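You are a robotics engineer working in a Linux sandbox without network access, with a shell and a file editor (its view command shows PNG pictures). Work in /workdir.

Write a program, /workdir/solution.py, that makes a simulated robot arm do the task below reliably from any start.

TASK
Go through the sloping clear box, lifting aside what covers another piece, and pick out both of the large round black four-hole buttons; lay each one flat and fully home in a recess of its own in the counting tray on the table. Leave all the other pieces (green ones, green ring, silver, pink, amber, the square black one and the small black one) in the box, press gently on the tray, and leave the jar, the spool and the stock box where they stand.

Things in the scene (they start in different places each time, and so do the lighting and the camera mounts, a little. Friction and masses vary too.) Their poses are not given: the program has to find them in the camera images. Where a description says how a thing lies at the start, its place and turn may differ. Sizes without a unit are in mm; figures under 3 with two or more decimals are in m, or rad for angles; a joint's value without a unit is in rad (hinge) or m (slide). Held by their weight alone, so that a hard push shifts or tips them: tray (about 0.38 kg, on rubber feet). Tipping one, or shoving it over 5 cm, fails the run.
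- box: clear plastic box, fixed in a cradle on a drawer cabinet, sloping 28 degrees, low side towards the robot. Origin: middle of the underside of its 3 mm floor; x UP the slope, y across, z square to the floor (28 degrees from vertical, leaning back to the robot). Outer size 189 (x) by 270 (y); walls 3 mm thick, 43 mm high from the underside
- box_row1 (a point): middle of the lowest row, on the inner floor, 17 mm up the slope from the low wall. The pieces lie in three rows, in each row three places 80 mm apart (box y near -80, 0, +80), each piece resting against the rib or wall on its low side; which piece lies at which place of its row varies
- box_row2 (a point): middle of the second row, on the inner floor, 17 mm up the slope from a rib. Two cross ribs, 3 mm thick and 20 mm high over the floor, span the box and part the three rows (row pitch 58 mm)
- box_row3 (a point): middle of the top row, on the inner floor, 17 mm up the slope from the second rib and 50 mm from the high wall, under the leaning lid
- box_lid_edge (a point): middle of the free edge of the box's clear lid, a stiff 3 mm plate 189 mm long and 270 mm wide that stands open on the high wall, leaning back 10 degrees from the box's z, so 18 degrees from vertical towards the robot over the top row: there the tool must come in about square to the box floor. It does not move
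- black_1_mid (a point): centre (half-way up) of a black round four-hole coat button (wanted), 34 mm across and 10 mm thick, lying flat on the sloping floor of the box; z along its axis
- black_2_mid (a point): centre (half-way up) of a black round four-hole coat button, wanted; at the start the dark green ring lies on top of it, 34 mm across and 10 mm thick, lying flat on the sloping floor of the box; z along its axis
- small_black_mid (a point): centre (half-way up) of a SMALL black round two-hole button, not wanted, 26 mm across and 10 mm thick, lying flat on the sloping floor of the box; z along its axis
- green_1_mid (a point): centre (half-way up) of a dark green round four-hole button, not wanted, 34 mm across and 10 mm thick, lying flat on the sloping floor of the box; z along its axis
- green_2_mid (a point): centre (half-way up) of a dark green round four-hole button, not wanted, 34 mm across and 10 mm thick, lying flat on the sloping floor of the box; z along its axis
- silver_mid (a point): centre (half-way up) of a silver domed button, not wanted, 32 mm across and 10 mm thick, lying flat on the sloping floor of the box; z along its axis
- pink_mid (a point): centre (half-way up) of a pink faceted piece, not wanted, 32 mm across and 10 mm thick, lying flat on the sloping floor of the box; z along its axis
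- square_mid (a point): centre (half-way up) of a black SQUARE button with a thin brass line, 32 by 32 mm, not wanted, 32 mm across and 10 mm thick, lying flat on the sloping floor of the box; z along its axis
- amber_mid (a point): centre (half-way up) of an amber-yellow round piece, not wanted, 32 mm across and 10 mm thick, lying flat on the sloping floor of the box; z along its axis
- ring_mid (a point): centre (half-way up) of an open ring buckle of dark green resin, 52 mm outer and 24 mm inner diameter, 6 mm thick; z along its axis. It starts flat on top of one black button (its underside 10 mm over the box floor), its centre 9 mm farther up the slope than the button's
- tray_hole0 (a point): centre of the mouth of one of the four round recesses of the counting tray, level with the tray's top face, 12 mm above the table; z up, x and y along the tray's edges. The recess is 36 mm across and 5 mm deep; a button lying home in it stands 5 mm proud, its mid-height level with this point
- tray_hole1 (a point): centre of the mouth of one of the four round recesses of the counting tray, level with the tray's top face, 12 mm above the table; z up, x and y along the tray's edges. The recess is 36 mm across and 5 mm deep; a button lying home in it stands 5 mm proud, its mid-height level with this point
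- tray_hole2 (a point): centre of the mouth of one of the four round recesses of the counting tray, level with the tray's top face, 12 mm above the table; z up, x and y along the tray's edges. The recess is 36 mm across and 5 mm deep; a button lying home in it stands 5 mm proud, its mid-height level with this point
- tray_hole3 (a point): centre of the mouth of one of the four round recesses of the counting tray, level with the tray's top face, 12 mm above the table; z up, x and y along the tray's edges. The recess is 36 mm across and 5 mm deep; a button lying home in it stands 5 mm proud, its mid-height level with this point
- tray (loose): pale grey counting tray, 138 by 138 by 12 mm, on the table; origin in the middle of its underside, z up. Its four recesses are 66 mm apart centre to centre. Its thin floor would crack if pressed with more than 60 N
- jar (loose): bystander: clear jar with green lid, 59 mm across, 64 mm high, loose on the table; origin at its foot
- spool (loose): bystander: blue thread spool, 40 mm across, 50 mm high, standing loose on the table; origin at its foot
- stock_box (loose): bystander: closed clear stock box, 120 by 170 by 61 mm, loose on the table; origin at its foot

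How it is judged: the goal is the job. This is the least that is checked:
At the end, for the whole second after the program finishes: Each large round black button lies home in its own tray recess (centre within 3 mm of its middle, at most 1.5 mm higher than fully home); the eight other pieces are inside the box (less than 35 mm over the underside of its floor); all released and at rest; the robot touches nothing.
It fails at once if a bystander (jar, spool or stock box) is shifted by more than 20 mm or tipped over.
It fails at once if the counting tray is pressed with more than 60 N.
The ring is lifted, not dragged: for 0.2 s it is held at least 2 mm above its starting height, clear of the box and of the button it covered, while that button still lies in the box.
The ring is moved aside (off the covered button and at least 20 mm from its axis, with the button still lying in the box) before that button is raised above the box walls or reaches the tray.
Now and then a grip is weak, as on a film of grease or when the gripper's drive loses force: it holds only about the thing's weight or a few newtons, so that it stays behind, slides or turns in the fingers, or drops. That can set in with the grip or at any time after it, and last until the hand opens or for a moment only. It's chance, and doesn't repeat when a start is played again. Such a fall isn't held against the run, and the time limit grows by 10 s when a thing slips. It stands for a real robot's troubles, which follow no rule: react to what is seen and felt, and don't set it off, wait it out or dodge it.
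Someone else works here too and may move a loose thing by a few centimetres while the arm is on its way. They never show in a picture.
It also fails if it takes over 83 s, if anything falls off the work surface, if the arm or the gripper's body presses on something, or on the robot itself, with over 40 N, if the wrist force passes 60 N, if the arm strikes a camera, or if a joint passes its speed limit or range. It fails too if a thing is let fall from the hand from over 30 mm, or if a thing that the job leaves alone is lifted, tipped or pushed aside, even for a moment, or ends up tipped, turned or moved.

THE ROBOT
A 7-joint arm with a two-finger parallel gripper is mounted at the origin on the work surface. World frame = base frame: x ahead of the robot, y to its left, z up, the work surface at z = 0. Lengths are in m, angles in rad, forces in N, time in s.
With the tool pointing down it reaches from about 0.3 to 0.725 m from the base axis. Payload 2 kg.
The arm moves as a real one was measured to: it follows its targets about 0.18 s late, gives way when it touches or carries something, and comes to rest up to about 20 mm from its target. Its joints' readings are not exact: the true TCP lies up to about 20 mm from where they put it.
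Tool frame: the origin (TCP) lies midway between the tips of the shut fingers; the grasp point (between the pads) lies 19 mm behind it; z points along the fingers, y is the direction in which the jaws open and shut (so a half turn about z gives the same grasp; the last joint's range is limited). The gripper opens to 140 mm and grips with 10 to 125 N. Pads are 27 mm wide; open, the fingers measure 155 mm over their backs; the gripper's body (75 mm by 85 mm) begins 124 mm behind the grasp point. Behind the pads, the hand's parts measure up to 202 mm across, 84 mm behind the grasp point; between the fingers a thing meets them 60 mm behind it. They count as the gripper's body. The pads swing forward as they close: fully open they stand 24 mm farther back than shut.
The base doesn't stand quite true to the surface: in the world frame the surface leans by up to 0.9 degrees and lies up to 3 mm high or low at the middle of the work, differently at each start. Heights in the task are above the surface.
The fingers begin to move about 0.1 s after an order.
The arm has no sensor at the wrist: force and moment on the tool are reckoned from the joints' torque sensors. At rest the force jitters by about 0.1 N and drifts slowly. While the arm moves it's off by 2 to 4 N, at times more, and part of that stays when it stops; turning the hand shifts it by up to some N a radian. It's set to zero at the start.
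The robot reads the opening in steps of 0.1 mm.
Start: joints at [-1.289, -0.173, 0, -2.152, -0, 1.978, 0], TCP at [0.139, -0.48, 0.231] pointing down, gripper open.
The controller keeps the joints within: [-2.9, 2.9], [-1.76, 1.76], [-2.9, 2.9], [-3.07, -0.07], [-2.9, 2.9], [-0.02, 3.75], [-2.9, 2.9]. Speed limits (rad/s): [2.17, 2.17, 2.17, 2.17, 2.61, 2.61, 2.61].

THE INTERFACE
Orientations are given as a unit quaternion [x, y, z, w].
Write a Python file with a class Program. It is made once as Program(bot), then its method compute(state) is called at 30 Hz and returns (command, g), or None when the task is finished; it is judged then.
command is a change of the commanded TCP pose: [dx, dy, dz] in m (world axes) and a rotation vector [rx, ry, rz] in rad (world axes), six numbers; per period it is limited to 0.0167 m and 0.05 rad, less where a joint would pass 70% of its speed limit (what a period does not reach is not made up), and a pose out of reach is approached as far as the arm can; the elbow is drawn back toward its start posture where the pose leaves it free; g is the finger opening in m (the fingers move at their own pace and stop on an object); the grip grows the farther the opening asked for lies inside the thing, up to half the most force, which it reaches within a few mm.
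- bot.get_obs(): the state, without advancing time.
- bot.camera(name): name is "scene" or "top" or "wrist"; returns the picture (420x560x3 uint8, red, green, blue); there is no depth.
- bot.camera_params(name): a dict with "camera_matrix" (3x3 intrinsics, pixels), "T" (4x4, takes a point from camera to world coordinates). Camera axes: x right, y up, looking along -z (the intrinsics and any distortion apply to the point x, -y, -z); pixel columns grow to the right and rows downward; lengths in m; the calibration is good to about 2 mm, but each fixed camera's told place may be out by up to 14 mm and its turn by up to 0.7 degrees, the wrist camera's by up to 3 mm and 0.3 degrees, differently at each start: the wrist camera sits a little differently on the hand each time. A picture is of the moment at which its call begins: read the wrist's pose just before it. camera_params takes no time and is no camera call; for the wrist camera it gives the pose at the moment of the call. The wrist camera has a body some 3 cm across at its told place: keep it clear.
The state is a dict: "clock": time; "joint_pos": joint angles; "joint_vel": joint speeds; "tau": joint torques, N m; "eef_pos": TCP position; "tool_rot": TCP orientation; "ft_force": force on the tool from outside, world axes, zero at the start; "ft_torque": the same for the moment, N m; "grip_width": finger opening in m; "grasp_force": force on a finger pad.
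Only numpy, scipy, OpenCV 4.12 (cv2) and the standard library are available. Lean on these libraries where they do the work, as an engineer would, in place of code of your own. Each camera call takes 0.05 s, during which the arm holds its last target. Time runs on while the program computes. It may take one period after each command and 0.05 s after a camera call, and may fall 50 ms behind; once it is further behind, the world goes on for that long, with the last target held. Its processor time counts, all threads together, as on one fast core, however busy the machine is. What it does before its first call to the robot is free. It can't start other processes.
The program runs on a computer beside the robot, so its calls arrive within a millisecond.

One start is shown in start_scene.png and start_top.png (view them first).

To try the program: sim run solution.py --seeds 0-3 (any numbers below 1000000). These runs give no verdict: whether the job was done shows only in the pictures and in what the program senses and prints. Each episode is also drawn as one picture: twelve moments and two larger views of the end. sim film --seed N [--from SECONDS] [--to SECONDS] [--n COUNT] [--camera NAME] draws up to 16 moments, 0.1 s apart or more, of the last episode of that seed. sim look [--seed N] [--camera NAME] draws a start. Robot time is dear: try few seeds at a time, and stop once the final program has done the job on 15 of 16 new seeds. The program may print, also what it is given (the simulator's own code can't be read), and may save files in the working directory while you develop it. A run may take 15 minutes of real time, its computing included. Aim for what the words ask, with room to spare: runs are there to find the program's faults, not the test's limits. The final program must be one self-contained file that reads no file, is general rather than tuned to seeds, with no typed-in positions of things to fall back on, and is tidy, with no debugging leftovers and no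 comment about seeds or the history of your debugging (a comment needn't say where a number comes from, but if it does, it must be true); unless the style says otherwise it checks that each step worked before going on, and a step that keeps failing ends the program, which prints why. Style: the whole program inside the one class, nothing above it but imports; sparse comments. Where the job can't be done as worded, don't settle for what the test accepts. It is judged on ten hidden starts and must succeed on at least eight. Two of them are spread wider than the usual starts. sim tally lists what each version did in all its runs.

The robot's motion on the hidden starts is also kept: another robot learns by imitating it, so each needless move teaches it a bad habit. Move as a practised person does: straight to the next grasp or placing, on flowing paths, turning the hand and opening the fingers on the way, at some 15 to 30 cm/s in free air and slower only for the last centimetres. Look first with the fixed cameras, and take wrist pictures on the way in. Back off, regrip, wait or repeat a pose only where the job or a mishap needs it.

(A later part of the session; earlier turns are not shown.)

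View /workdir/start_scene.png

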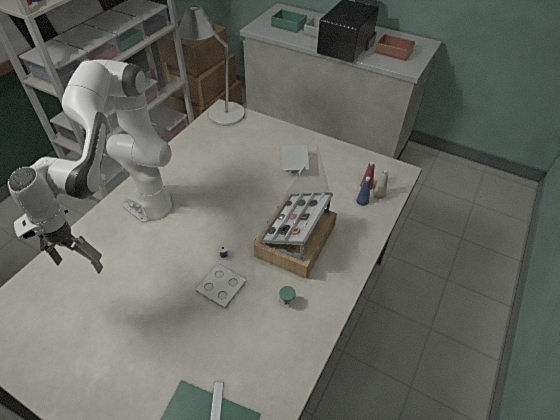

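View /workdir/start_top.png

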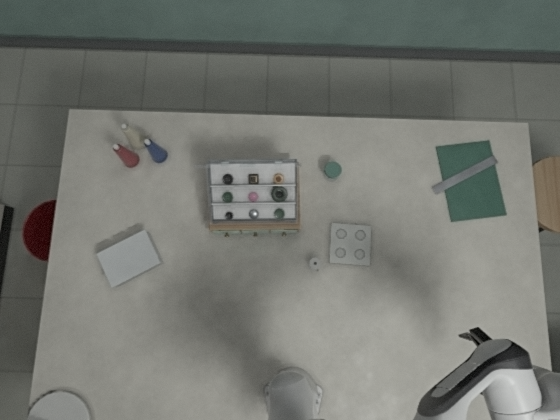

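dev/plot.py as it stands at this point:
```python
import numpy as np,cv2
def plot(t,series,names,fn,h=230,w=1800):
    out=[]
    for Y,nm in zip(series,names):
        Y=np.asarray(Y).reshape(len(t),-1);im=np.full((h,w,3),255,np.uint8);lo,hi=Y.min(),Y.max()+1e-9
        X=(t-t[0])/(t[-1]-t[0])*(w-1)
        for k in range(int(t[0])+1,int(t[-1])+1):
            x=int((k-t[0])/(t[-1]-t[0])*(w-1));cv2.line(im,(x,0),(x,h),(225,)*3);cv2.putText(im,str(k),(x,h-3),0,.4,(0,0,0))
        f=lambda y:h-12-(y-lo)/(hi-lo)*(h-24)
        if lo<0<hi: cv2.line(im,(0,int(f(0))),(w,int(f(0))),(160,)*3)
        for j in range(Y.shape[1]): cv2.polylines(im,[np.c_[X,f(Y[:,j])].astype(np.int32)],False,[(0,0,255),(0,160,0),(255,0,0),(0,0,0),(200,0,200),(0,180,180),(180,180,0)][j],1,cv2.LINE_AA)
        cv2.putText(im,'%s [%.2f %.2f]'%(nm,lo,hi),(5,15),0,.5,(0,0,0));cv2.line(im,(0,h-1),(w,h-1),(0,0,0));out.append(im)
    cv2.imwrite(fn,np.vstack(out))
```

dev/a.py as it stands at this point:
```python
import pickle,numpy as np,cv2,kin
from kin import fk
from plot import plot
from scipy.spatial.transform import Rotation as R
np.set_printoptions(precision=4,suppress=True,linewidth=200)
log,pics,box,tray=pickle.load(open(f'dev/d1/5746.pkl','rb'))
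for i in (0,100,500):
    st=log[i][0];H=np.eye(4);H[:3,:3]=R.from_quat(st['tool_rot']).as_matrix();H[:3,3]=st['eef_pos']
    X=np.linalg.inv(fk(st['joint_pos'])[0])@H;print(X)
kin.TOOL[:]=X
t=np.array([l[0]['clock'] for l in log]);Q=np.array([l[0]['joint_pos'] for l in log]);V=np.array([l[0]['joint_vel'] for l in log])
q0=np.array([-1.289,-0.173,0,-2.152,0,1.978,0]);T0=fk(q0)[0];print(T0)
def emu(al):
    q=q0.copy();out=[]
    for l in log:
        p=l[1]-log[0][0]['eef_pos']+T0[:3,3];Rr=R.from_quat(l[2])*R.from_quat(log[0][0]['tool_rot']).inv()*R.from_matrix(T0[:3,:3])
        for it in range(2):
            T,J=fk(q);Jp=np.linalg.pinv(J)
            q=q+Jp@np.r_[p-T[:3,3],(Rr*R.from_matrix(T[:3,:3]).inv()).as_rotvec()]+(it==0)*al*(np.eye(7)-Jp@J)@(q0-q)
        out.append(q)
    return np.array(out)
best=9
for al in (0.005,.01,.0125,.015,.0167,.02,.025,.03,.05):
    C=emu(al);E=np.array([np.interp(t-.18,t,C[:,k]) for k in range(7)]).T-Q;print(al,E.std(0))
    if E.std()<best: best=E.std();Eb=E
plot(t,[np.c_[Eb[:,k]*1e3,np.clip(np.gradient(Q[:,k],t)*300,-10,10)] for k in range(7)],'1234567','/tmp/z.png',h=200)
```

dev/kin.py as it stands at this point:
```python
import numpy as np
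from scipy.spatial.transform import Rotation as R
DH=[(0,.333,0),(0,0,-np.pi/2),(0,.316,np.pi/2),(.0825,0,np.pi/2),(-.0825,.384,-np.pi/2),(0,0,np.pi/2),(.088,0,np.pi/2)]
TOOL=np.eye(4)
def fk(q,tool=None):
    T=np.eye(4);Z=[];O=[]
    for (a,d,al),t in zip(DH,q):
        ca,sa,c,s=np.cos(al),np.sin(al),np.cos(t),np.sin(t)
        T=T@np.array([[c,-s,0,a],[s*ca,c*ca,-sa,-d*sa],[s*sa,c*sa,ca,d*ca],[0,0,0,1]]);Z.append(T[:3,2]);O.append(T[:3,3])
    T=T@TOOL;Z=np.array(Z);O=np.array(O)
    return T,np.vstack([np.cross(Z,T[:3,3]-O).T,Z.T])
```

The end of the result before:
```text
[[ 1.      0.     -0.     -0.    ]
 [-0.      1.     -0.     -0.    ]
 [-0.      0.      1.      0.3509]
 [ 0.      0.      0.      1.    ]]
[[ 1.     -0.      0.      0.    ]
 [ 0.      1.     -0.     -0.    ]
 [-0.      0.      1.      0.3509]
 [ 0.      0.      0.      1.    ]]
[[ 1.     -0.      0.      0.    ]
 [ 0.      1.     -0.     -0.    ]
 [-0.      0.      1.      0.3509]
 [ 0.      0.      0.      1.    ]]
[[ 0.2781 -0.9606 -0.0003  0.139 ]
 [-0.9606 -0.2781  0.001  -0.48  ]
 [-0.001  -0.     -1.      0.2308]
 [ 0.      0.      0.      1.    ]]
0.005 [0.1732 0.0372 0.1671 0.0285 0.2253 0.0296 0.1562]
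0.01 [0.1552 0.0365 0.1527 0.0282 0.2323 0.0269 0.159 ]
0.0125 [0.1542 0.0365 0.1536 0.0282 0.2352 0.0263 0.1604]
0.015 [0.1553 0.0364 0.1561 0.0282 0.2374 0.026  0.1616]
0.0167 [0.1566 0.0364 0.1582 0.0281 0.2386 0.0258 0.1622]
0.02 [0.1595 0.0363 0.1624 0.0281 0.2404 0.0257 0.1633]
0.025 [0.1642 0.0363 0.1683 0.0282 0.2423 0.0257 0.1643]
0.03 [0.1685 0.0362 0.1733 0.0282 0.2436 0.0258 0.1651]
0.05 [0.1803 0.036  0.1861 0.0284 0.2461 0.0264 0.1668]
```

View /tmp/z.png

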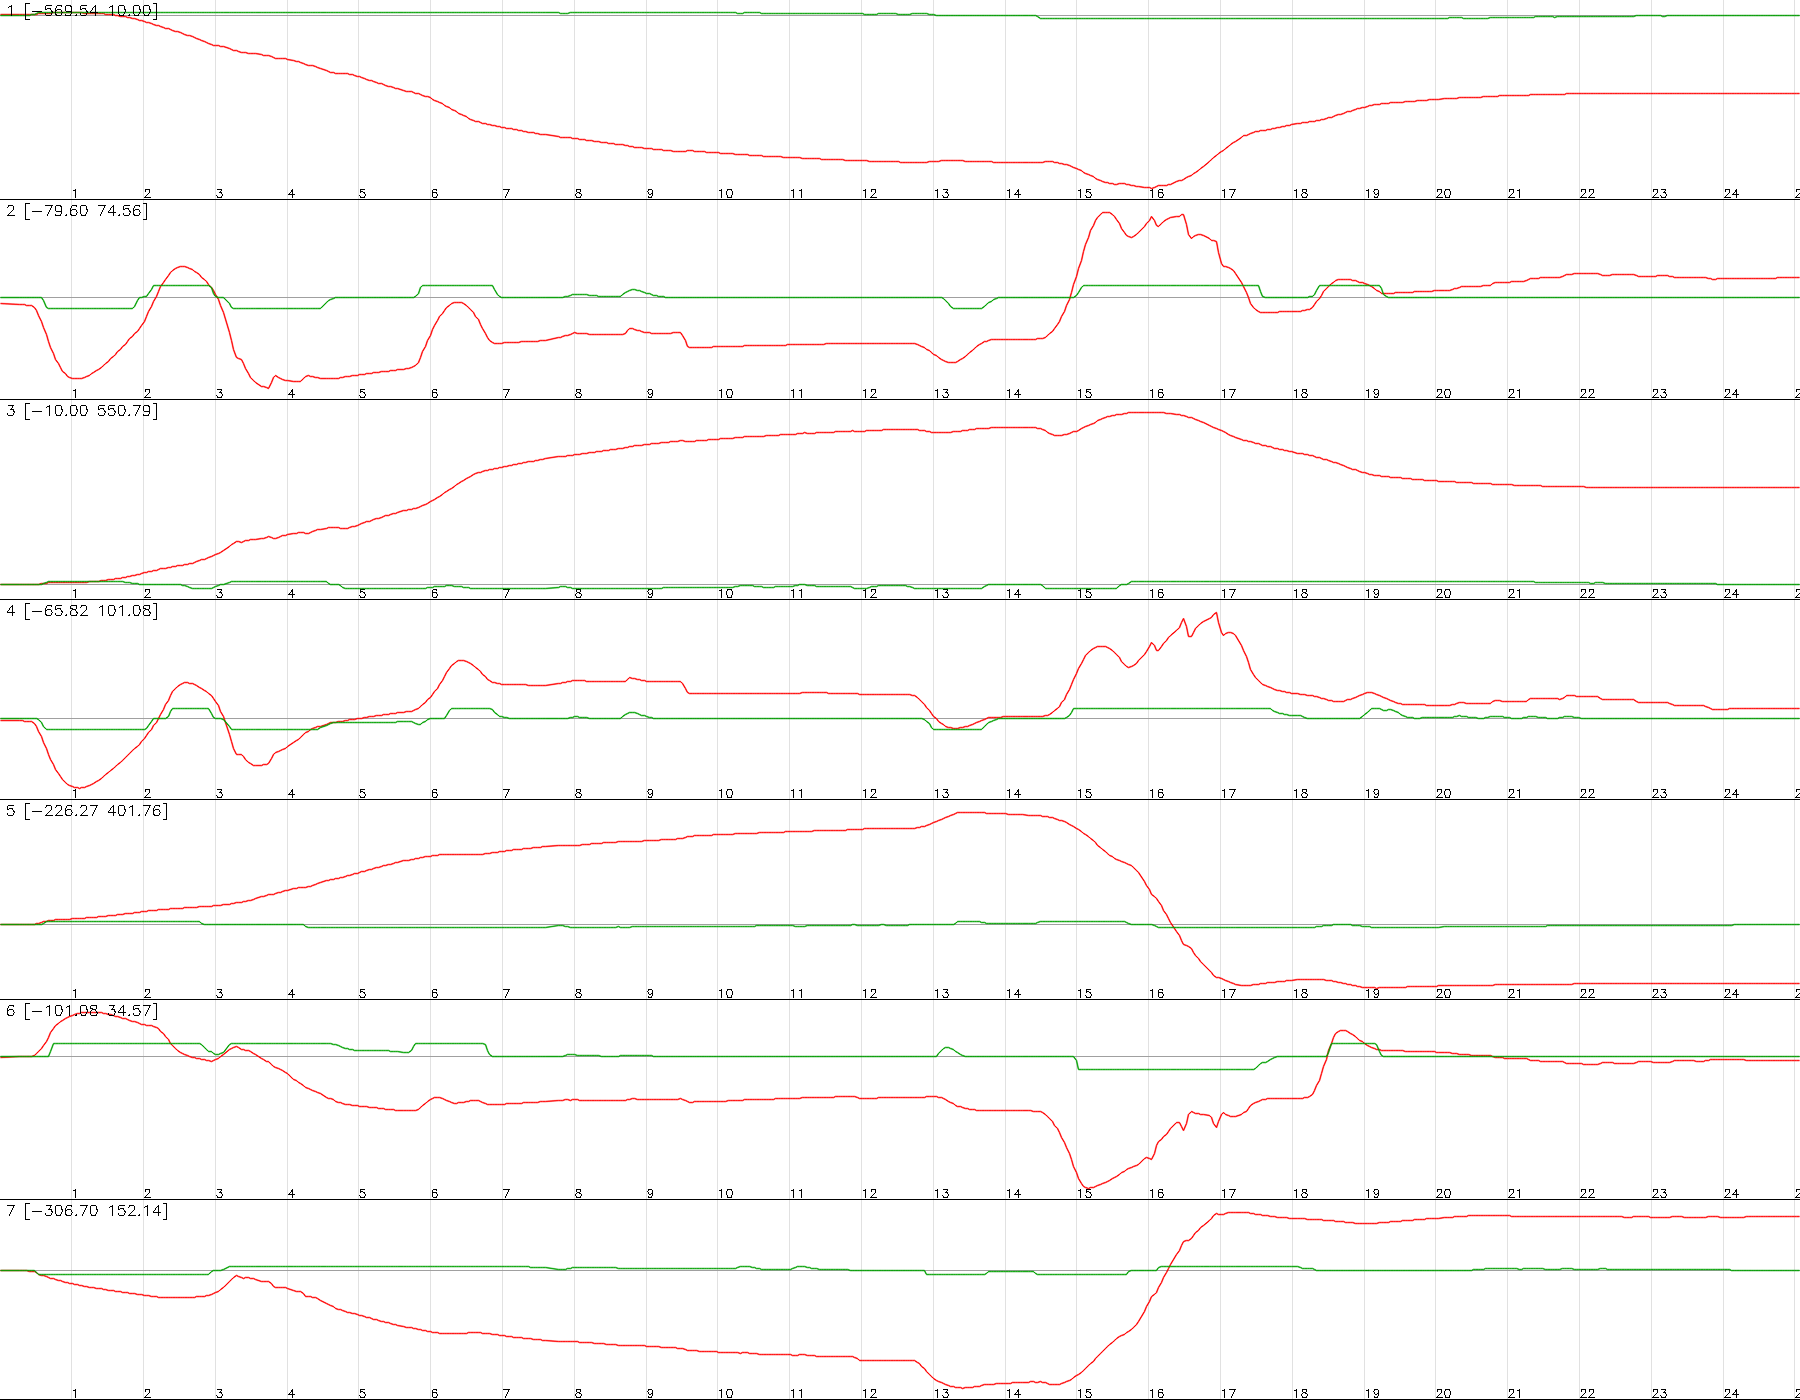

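```bash
cd /workdir; python3 - <<'E'
s=open('dev/a.py').read()
s=s[:s.index('best=9')].replace("(it==0)*al*(np.eye(7)-Jp@J)@(q0-q)","(it==0)*(np.eye(7)-Jp@J)@(al*(q0-q))")+'''
from scipy.optimize import least_squares
def res(al):
    C=emu(al);return (np.array([np.interp(t-.2,t,C[:,k]) for k in range(7)]).T-Q)
r=least_squares(lambda a:res(a).ravel(),np.array([0,0,.03,0,0,0,0.]),diff_step=None,max_nfev=8);print(r.x);Eb=res(r.x);print(Eb.std(0))
plot(t,[np.c_[Eb[:,k]*1e3,np.clip(np.gradient(Q[:,k],t)*300,-10,10)] for k in range(7)],'1234567','/tmp/z.png',h=200)
'''
open('dev/a.py','w').write(s)
E
time python3 dev/a.py | tail -2
```

View /tmp/z.png

```text
[-0.0005  0.0177  0.0194 -0.1026  0.0421  0.1248 -0.0012]
[0.0077 0.024  0.0092 0.0262 0.0108 0.0202 0.0212]

real	0m31.527s
user	0m32.552s
sys	0m0.127s
```

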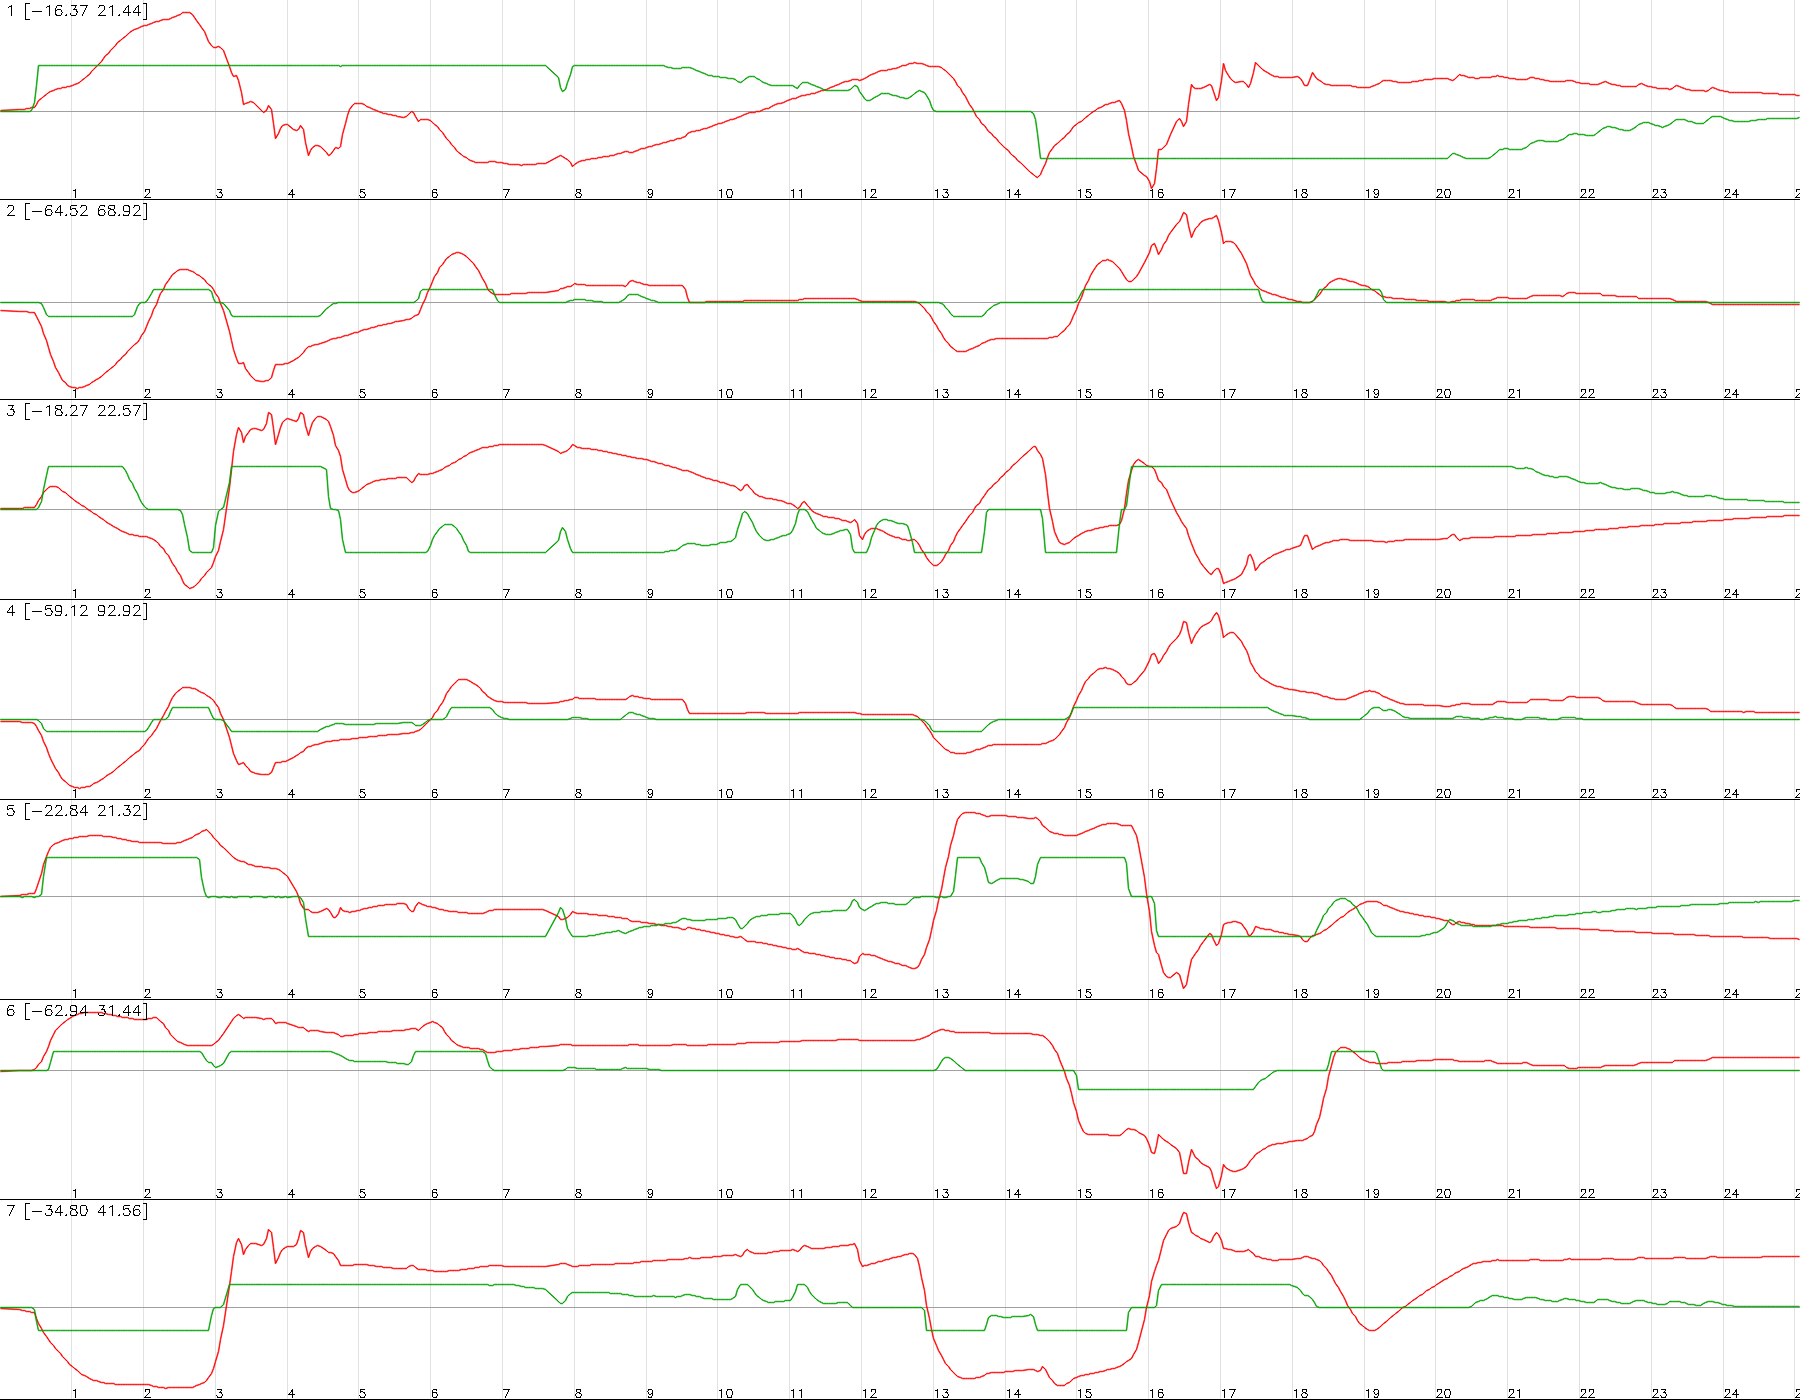

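```bash
cd /workdir; sed -i 's/^TOOL=np.eye(4)/TOOL=np.eye(4);TOOL[2,3]=.3509/' dev/kin.py; cat > dev/ident.py <<'E'
import pickle,numpy as np,sys
from kin import fk
from scipy.spatial.transform import Rotation as R
from scipy.signal import savgol_filter
np.set_printoptions(precision=4,suppress=True,linewidth=200)
q0=np.array([-1.289,-0.173,0,-2.152,0,1.978,0]);T0=fk(q0)[0]
for f in ('5746','6176'):
  log=pickle.load(open(f'dev/d1/{f}.pkl','rb'))[0]
  t=np.array([l[0]['clock'] for l in log]);Q=np.array([l[0]['joint_pos'] for l in log])
  C=np.array([l[1] for l in log])-log[0][0]['eef_pos']+T0[:3,3]
  Rc=(R.from_quat([l[2] for l in log])*R.from_quat(log[0][0]['tool_rot']).inv()*R.from_matrix(T0[:3,:3])).as_quat()
  V=np.gradient(Q,t,axis=0);A=np.gradient(V,t,axis=0)
  for d in (.03,.06,.09):
    X=[];Y=[]
    for i in range(3,len(t)-3):
        if t[i+2]-t[i-3]>.18: continue
        p=np.array([np.interp(t[i]-d,t,C[:,k]) for k in range(3)]);r=R.from_quat([np.interp(t[i]-d,t,Rc[:,k]) for k in range(4)])
        q=Q[i].copy()
        for it in range(3):
            T,J=fk(q);q+=np.linalg.pinv(J)@np.r_[p-T[:3,3],(r*R.from_matrix(T[:3,:3]).inv()).as_rotvec()]
        J=fk((q+Q[i])/2)[1];n=np.linalg.svd(J)[2][-1]
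        B=np.c_[n,np.eye(7)[:,np.abs(V[i])<.003]];P=np.eye(7)-B@np.linalg.pinv(B)
        X.append(P@np.hstack([np.diag(A[i]),np.diag(V[i]),np.diag(np.sign(V[i])),np.eye(7)]));Y.append(P@(q-Q[i]))
    X=np.vstack(X);Y=np.concatenate(Y);x=np.linalg.lstsq(np.vstack([X,np.eye(28)*.1]),np.r_[Y,np.zeros(28)],rcond=None)[0]
    print(f,d,(X@x-Y).std());print(x.reshape(4,7))
E
python3 dev/ident.py
```

```text
5746 0.03 0.0032589947741272327
[[ 0.0098  0.0298  0.0185  0.026   0.0116  0.0192  0.0136]
 [ 0.1828  0.242   0.1637  0.2707  0.1685  0.1739  0.1831]
 [ 0.0044  0.0205  0.0041  0.0172  0.0163  0.0283  0.0252]
 [ 0.0007 -0.0107  0.0018 -0.0002  0.0018 -0.0093  0.    ]]
5746 0.06 0.002905127580090677
[[ 0.0059  0.0235  0.0142  0.0198  0.0073  0.0152  0.0089]
 [ 0.1516  0.2169  0.1371  0.2425  0.1415  0.149   0.1557]
 [ 0.0046  0.02    0.0041  0.0174  0.0161  0.0277  0.0249]
 [ 0.0008 -0.011   0.0017 -0.0003  0.0015 -0.009   0.0004]]
5746 0.09 0.0027255465148120724
[[ 0.0026  0.0176  0.0104  0.0139  0.0036  0.0116  0.0048]
 [ 0.1207  0.1906  0.1097  0.2132  0.1137  0.123   0.1275]
 [ 0.0046  0.0195  0.0041  0.0176  0.0159  0.0272  0.0247]
 [ 0.0009 -0.0112  0.0016 -0.0004  0.0013 -0.0087  0.0008]]
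6176 0.03 0.003403547502206929
[[ 0.0097  0.0319  0.0197  0.0283  0.0111  0.0162  0.0145]
 [ 0.178   0.2363  0.1571  0.2621  0.1742  0.1849  0.1829]
 [ 0.0041  0.0206  0.0044  0.0189  0.0173  0.0268  0.0259]
 [-0.0008 -0.0106  0.002  -0.0012  0.0019 -0.0105 -0.0005]]
6176 0.06 0.003104600782320787
[[ 0.0054  0.0259  0.0157  0.0218  0.0067  0.0118  0.0097]
 [ 0.1491  0.2111  0.1323  0.2354  0.1459  0.1592  0.1556]
 [ 0.0039  0.0202  0.0041  0.0188  0.017   0.0264  0.0254]
 [-0.0007 -0.0108  0.0019 -0.0013  0.0017 -0.0102 -0.0002]]
6176 0.09 0.002940406759851043
[[ 0.0019  0.0203  0.0123  0.0156  0.0028  0.0078  0.0056]
 [ 0.1202  0.1848  0.1064  0.2076  0.1171  0.1324  0.1275]
 [ 0.0036  0.0199  0.0038  0.0187  0.0167  0.0259  0.025 ]
 [-0.0007 -0.011   0.0018 -0.0014  0.0016 -0.01   -0.    ]]
```

```bash
cd /workdir; cat > dev/armsim.py <<'E'
import numpy as np
from kin import fk
from scipy.spatial.transform import Rotation as R
q0=np.array([-1.289,-0.173,0,-2.152,0,1.978,0])
class Arm:
    def __init__(s,seed=None,q=q0):
        r=np.random.default_rng(seed);v=(lambda a:1+a*r.uniform(-1,1,7)) if seed is not None else (lambda a:1)
        s.m=np.array([.006,.023,.014,.019,.007,.013,.009])*v(.25);s.b=np.array([.15,.21,.135,.24,.145,.155,.155])*v(.1)
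        s.f=np.array([4.2,20,4.1,18,16.5,27,25])*1e-3*v(.25);s.bias=np.array([0,-.011,.002,-.001,.0016,-.0095,0])*v(.3)
        s.q=q.copy();s.v=np.zeros(7);s.qc=q.copy();s.T=fk(q)[0];s.t=0;s.hist=[(-1,q.copy())];s.d=.05 if seed is None else r.uniform(.04,.07)
    def command(s,c):
        c=np.array(c);T,J=fk(s.qc);Jp=np.linalg.pinv(J)
        s.T=s.T.copy();s.T[:3,3]+=c[:3];s.T[:3,:3]=R.from_rotvec(c[3:]).as_matrix()@s.T[:3,:3]
        q=s.qc+(np.eye(7)-Jp@J)@(np.array([0,.02,.02,.02,.03,.02,0])*(q0-s.qc))+Jp@c
        T,J=fk(q);q=q+Jp@np.r_[s.T[:3,3]-T[:3,3],R.from_matrix(s.T[:3,:3]@T[:3,:3].T).as_rotvec()]
        s.qc=q;s.hist=s.hist[-6:]+[(s.t,q)]
    def run(s,T):
        n=int(round(T*180));h=T/n
        for i in range(n):
            s.t+=h;qc=[q for t,q in s.hist if t<=s.t-s.d][-1]
            v=(s.v*s.m+h*(qc-s.q-s.bias));v=np.sign(v)*np.maximum(np.abs(v)-h*s.f,0)/(s.m+h*s.b)
            s.v=v;s.q=s.q+h*v
    def obs(s):
        T=fk(s.q)[0];return dict(clock=s.t,joint_pos=s.q.copy(),joint_vel=s.v.copy(),eef_pos=T[:3,3],tool_rot=R.from_matrix(T[:3,:3]).as_quat(),ft_force=np.zeros(3),grip_width=.034,grasp_force=20)
if __name__=='__main__':
    import pickle;from plot import plot
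    log=pickle.load(open('dev/d1/5746.pkl','rb'))[0];a=Arm();P=[];t=np.array([l[0]['clock'] for l in log]);t[0]=.2
    for i,l in enumerate(log):
        P.append(a.obs()['eef_pos'])
        if i: a.command(np.r_[l[1]-log[i-1][1],(R.from_quat(l[2])*R.from_quat(log[i-1][2]).inv()).as_rotvec()])
        if i+1<len(t): a.run(t[i+1]-t[i])
    C=np.array([l[1] for l in log]);Cd=np.array([np.interp(t-.2,t,C[:,k]) for k in range(3)]).T
    plot(t,[(np.array([l[0]['eef_pos'] for l in log])-Cd)*1e3,(np.array(P)-Cd)*1e3],['real','model'],'/tmp/z.png',h=300)
E
python3 dev/armsim.py
```

View /tmp/z.png

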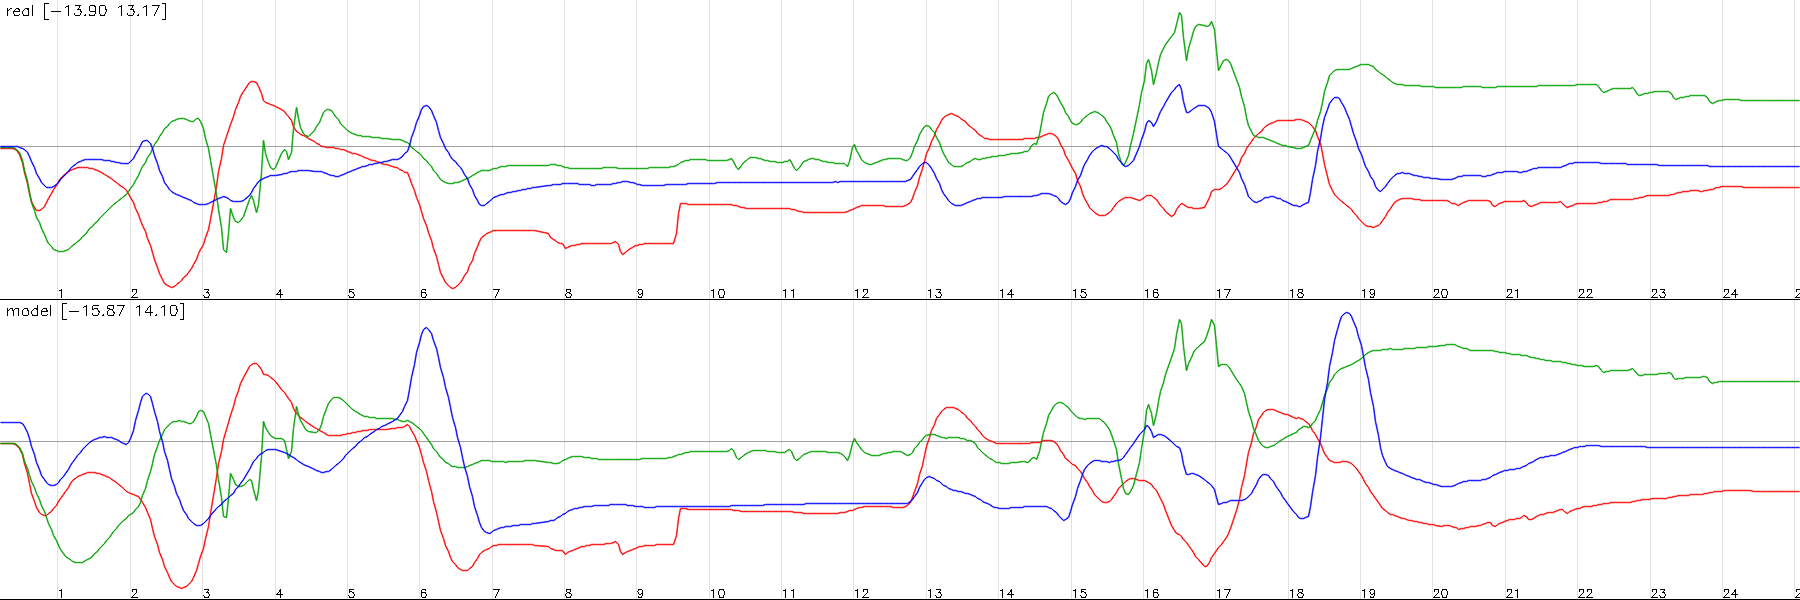

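```bash
cd /workdir; cat > dev/tune.py <<'E'
import numpy as np,cv2,sys
from scipy.interpolate import BSpline
from armsim import Arm
from kin import fk
from scipy.spatial.transform import Rotation as Rot
def rot(v): return cv2.Rodrigues(np.asarray(v,float))[0]
def frame(p,R):
    T=np.eye(4);T[:3,:3]=R;T[:3,3]=p;return T
def gap(A,B): return np.r_[A[:3,3]-B[:3,3],Rot.from_matrix(A[:3,:3]@B[:3,:3].T).as_rotvec()]
def moved(T,d): return frame(T[:3,3]+d[:3],rot(d[3:])@T[:3,:3])
m=np.array([.006,.023,.014,.019,.007,.013,.009]);b=np.array([.15,.21,.135,.24,.145,.155,.155]);f=np.array([4.2,20,4.1,18,16.5,27,25])*1e-3
M,B,D=.012,.2,.07
class C:
    def __init__(s,arm,par):
        s.arm=arm;s.par=par;s.st=arm.obs();s.aim=fk(arm.q)[0];s.ref=s.aim.copy();s.cmd=s.aim.copy();s.vel=np.zeros(6);s.I=np.array([0,-.011,0,0,0,-.009,0]);s.s=np.zeros(7);s.log=[];s.dt=1/30;s.n=0
    def tick(s,pic=False):
        Kp,Ki,Kd,ff,g,k,dz=s.par
        if pic: s.arm.run(.05)
        st=s.arm.obs();dt=s.dt=max(st['clock']-s.st['clock'],.02);qd=(st['joint_pos']-s.st['joint_pos'])/dt;s.st=st
        qd=st['joint_vel']+np.random.randn(7)*.003
        s.T,J=fk(st['joint_pos']);Ji=np.linalg.pinv(J)
        for _ in range(3):
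            s.vel=(s.vel*M+gap(s.aim,s.ref)*dt/3)/(M+B*dt/3);s.ref=moved(s.ref,s.vel*dt/3)
        acc=(gap(s.aim,s.ref)-B*s.vel)/M
        s.err=gap(s.ref,s.T)-D*s.vel+D*D/2*acc
        e=Ji@s.err;v=Ji@s.vel;a=Ji@acc;drift=qd-Ji@J@qd
        w=v+.05*a+drift+k*(e-np.clip(e,-dz,dz))
        s.s=np.clip(s.s+np.clip(g*w,-12,12)*dt,-1,1)
        s.I=np.clip(s.I+Ki*np.clip(e,-.01,.01)*dt,-.06,.06)
        dq=(b-B)*v+(m-M)*a+ff*f*s.s+s.I+Kp*e+Kd*(v-D*a+drift-qd)
        c=gap(moved(s.aim,J@dq),s.cmd)
        c/=max(1,np.linalg.norm(c[:3])/.0165,np.linalg.norm(c[3:])/.049,np.abs(Ji@c).max()/.047)
        s.cmd=moved(s.cmd,c);s.arm.command(c);s.arm.run(1/30)
        s.log.append(np.r_[st['clock'],s.err,c,st['eef_pos'],st['joint_pos']])
    def travel(s,route,pics):
        start=s.aim.copy();u=0;v=0;U=np.linspace(0,1,80)
        P=np.array([gap(T,start) for T in [start]+route]);n=len(P)
        sp=BSpline(np.r_[0,0,np.linspace(0,1,n-1),1,1],P,2)
        d=np.diff(sp(U),axis=0);L=np.r_[0,np.cumsum(np.maximum(np.linalg.norm(d[:,:3],axis=1),.3*np.linalg.norm(d[:,3:],axis=1)))]
        x=0
        while x<L[-1]:
            s.n+=1;pic=pics and L[-1]-x<.2 and s.n%6==0;dt=1/30+.05*pic
            v=min(.27,v+.7*dt,.03+2.5*(L[-1]-x));x+=v*dt
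            s.aim=moved(start,sp(np.interp(x,L,U)));s.tick(pic)
    def lower(s,goal,h,tol,rng):
        t0=s.st['clock'];z=goal[:3,2];E=[];h0=h
        goal=moved(goal,np.r_[rng.normal(size=3)*.0004,0,0,0]);t1=None
        while s.st['clock']-t0<4:
            d=gap(s.T,goal)[:3];up=-d@z;lat=np.linalg.norm(d+up*z)
            if h<h0-.004 or lat<tol: h=max(0,h-.025*s.dt)
            s.aim=moved(goal,np.r_[-z*h,0,0,0]);s.tick()
            if up<.006: E.append(lat)
            if h==0 and up<.0006: break
        T=s.st['clock']-t0
        for i in range(10): s.tick()
        return T,max(E+[lat]),np.linalg.norm(gap(s.T,goal)[:3]),np.linalg.norm(gap(s.T,goal)[3:])
def episode(par,seed):
    rng=np.random.default_rng(seed);np.random.seed(seed);c=C(Arm(seed),par);yaw=rng.uniform(0,.42);X=np.diag([1.,-1,-1])
    Bx=frame([rng.uniform(.57,.63),rng.uniform(.1,.18),.145],Rot.from_euler('ZY',[yaw,-.4887]).as_matrix());bx=lambda *p:Bx@frame(p,X)
    tr=np.array([rng.uniform(.36,.62),rng.uniform(-.42,-.2),.012]);RT=rot([0,0,yaw-.4])@X;ty=lambda h:frame(tr+[0,0,h],RT)
    y=rng.choice([-.08,0,.08]);y2=rng.choice([-.08,0,.08]);out=[]
    c.travel([bx(-.03,y,.17),bx(.045,y,.09),bx(.045,y,.03)],1);out.append(c.lower(bx(.045,y,.007),.023,.0015,rng))
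    side=frame(bx(-.05,-.19,.09)[:3,3],rot(gap(ty(0),bx(0,0,0))[3:]*.4)@bx(0,0,0)[:3,:3])
    c.travel([bx(.04,y,.085),side,ty(.1),ty(.012)],1);out.append(c.lower(ty(0),.012,.0006,rng))
    c.travel([ty(.1),side,bx(-.008,y2,.11),bx(-.008,y2,.035)],1);out.append(c.lower(bx(-.008,y2,.012),.023,.0015,rng))
    return np.array(out),np.array(c.log)
def cost(a):
    par,seed=a;o,L=episode(par,seed)
    rough=np.abs(np.diff(L[:,7:10],axis=0)).mean()*1e3
    return np.r_[o[:,0].mean(),o[1,1]*1e3,o[[0,2],1].mean()*1e3,o[:,2].mean()*1e3,o[:,3].mean()*57,rough,np.linalg.norm(L[:,1:4],axis=1).max()*1e3]
if __name__=='__main__':
    from multiprocessing import Pool
    np.set_printoptions(precision=3,suppress=True,linewidth=200)
    rng=np.random.default_rng(0);best=np.array([1,4,.07,.85,200,3,.0004]);bc=99
    with Pool(4) as p:
        for it in range(70):
            par=best*np.exp(rng.normal(size=7)*np.array([.3,.3,.3,.08,.4,.4,.5])*(it>0)*(rng.random(7)<.6))
            r=np.array(p.map(cost,[(par,s) for s in range(12)]));mm=r.mean(0);cc=mm@[1,1.5,.5,.7,.5,.8,.02]+.5*r[:,1].max()
            if cc<bc: bc=cc;best=par;print(it,par[:6],par[6]*1e3,mm,r[:,1].max().round(2),round(cc,2),flush=True)
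E
cd dev; time OMP_NUM_THREADS=1 OPENBLAS_NUM_THREADS=1 python3 tune.py
```

```text
0 [  1.     4.     0.07   0.85 200.     3.  ] 0.4 [ 1.926  1.71   0.559  0.573  0.056  0.615 10.795] 3.38 7.6
3 [  1.      4.      0.076   0.85  358.356   6.571] 0.9846457994554694 [1.748 1.535 0.586 0.639 0.062 0.668 9.846] 2.83 6.97
6 [  1.      4.      0.076   0.943 358.356   6.571] 0.9846457994554694 [1.641 1.359 0.66  0.708 0.067 0.692 9.56 ] 2.72 6.64
10 [  1.107   4.542   0.085   0.943 407.195   6.571] 0.9846457994554694 [1.6   1.21  0.477 0.584 0.063 0.736 9.15 ] 2.71 6.22
12 [  1.107   4.542   0.085   0.946 587.545   6.571] 0.9846457994554694 [1.528 0.988 0.481 0.588 0.062 0.745 9.07 ] 2.89 5.91
13 [  1.331   4.277   0.085   0.987 485.569   6.571] 0.9846457994554694 [1.442 1.01  0.424 0.617 0.061 0.761 8.848] 2.43 5.63
16 [  1.096   5.242   0.073   0.987 725.079   6.571] 0.7775702632058908 [1.41  0.81  0.485 0.579 0.062 0.723 9.124] 1.66 4.89
31 [  1.967   4.006   0.097   0.987 725.079   6.571] 0.3673351388450843 [1.4   0.737 0.463 0.47  0.06  0.884 8.734] 1.08 4.52
34 [  1.858   6.314   0.097   0.987 619.429   5.94 ] 0.3673351388450843 [1.387 0.666 0.375 0.42  0.052 0.86  8.879] 1.18 4.35
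38 [  1.858   9.752   0.117   1.016 542.584   5.94 ] 0.5512483376132411 [1.405 0.552 0.389 0.396 0.06  0.966 9.983] 1.01 4.21

real	3m24.708s
user	12m15.988s
sys	0m0.251s
```

```bash
cd /workdir; cat > dev/a.py <<'E'
import pickle,numpy as np,cv2
W=[]
for f in ('5746','6176'):
    log,pics,box,tray=pickle.load(open(f'dev/d1/{f}.pkl','rb'))
    w=[p['img'][...,::-1] for p in pics if p['name']=='wrist' and p['tag'] in('lo',)]
    W.append(cv2.resize(w[0][60:360,70:510],None,fx=3,fy=3,interpolation=cv2.INTER_CUBIC))
    if f=='5746': M=[p['img'][...,::-1] for p in pics if p['tag']=='move']
cv2.imwrite('/tmp/z.png',np.vstack(W))
cv2.imwrite('/tmp/z2.png',np.vstack([np.hstack(M[1:4]),np.hstack(M[4:7])]))
E
python3 dev/a.py
```

View /tmp/z.png

View /tmp/z2.png

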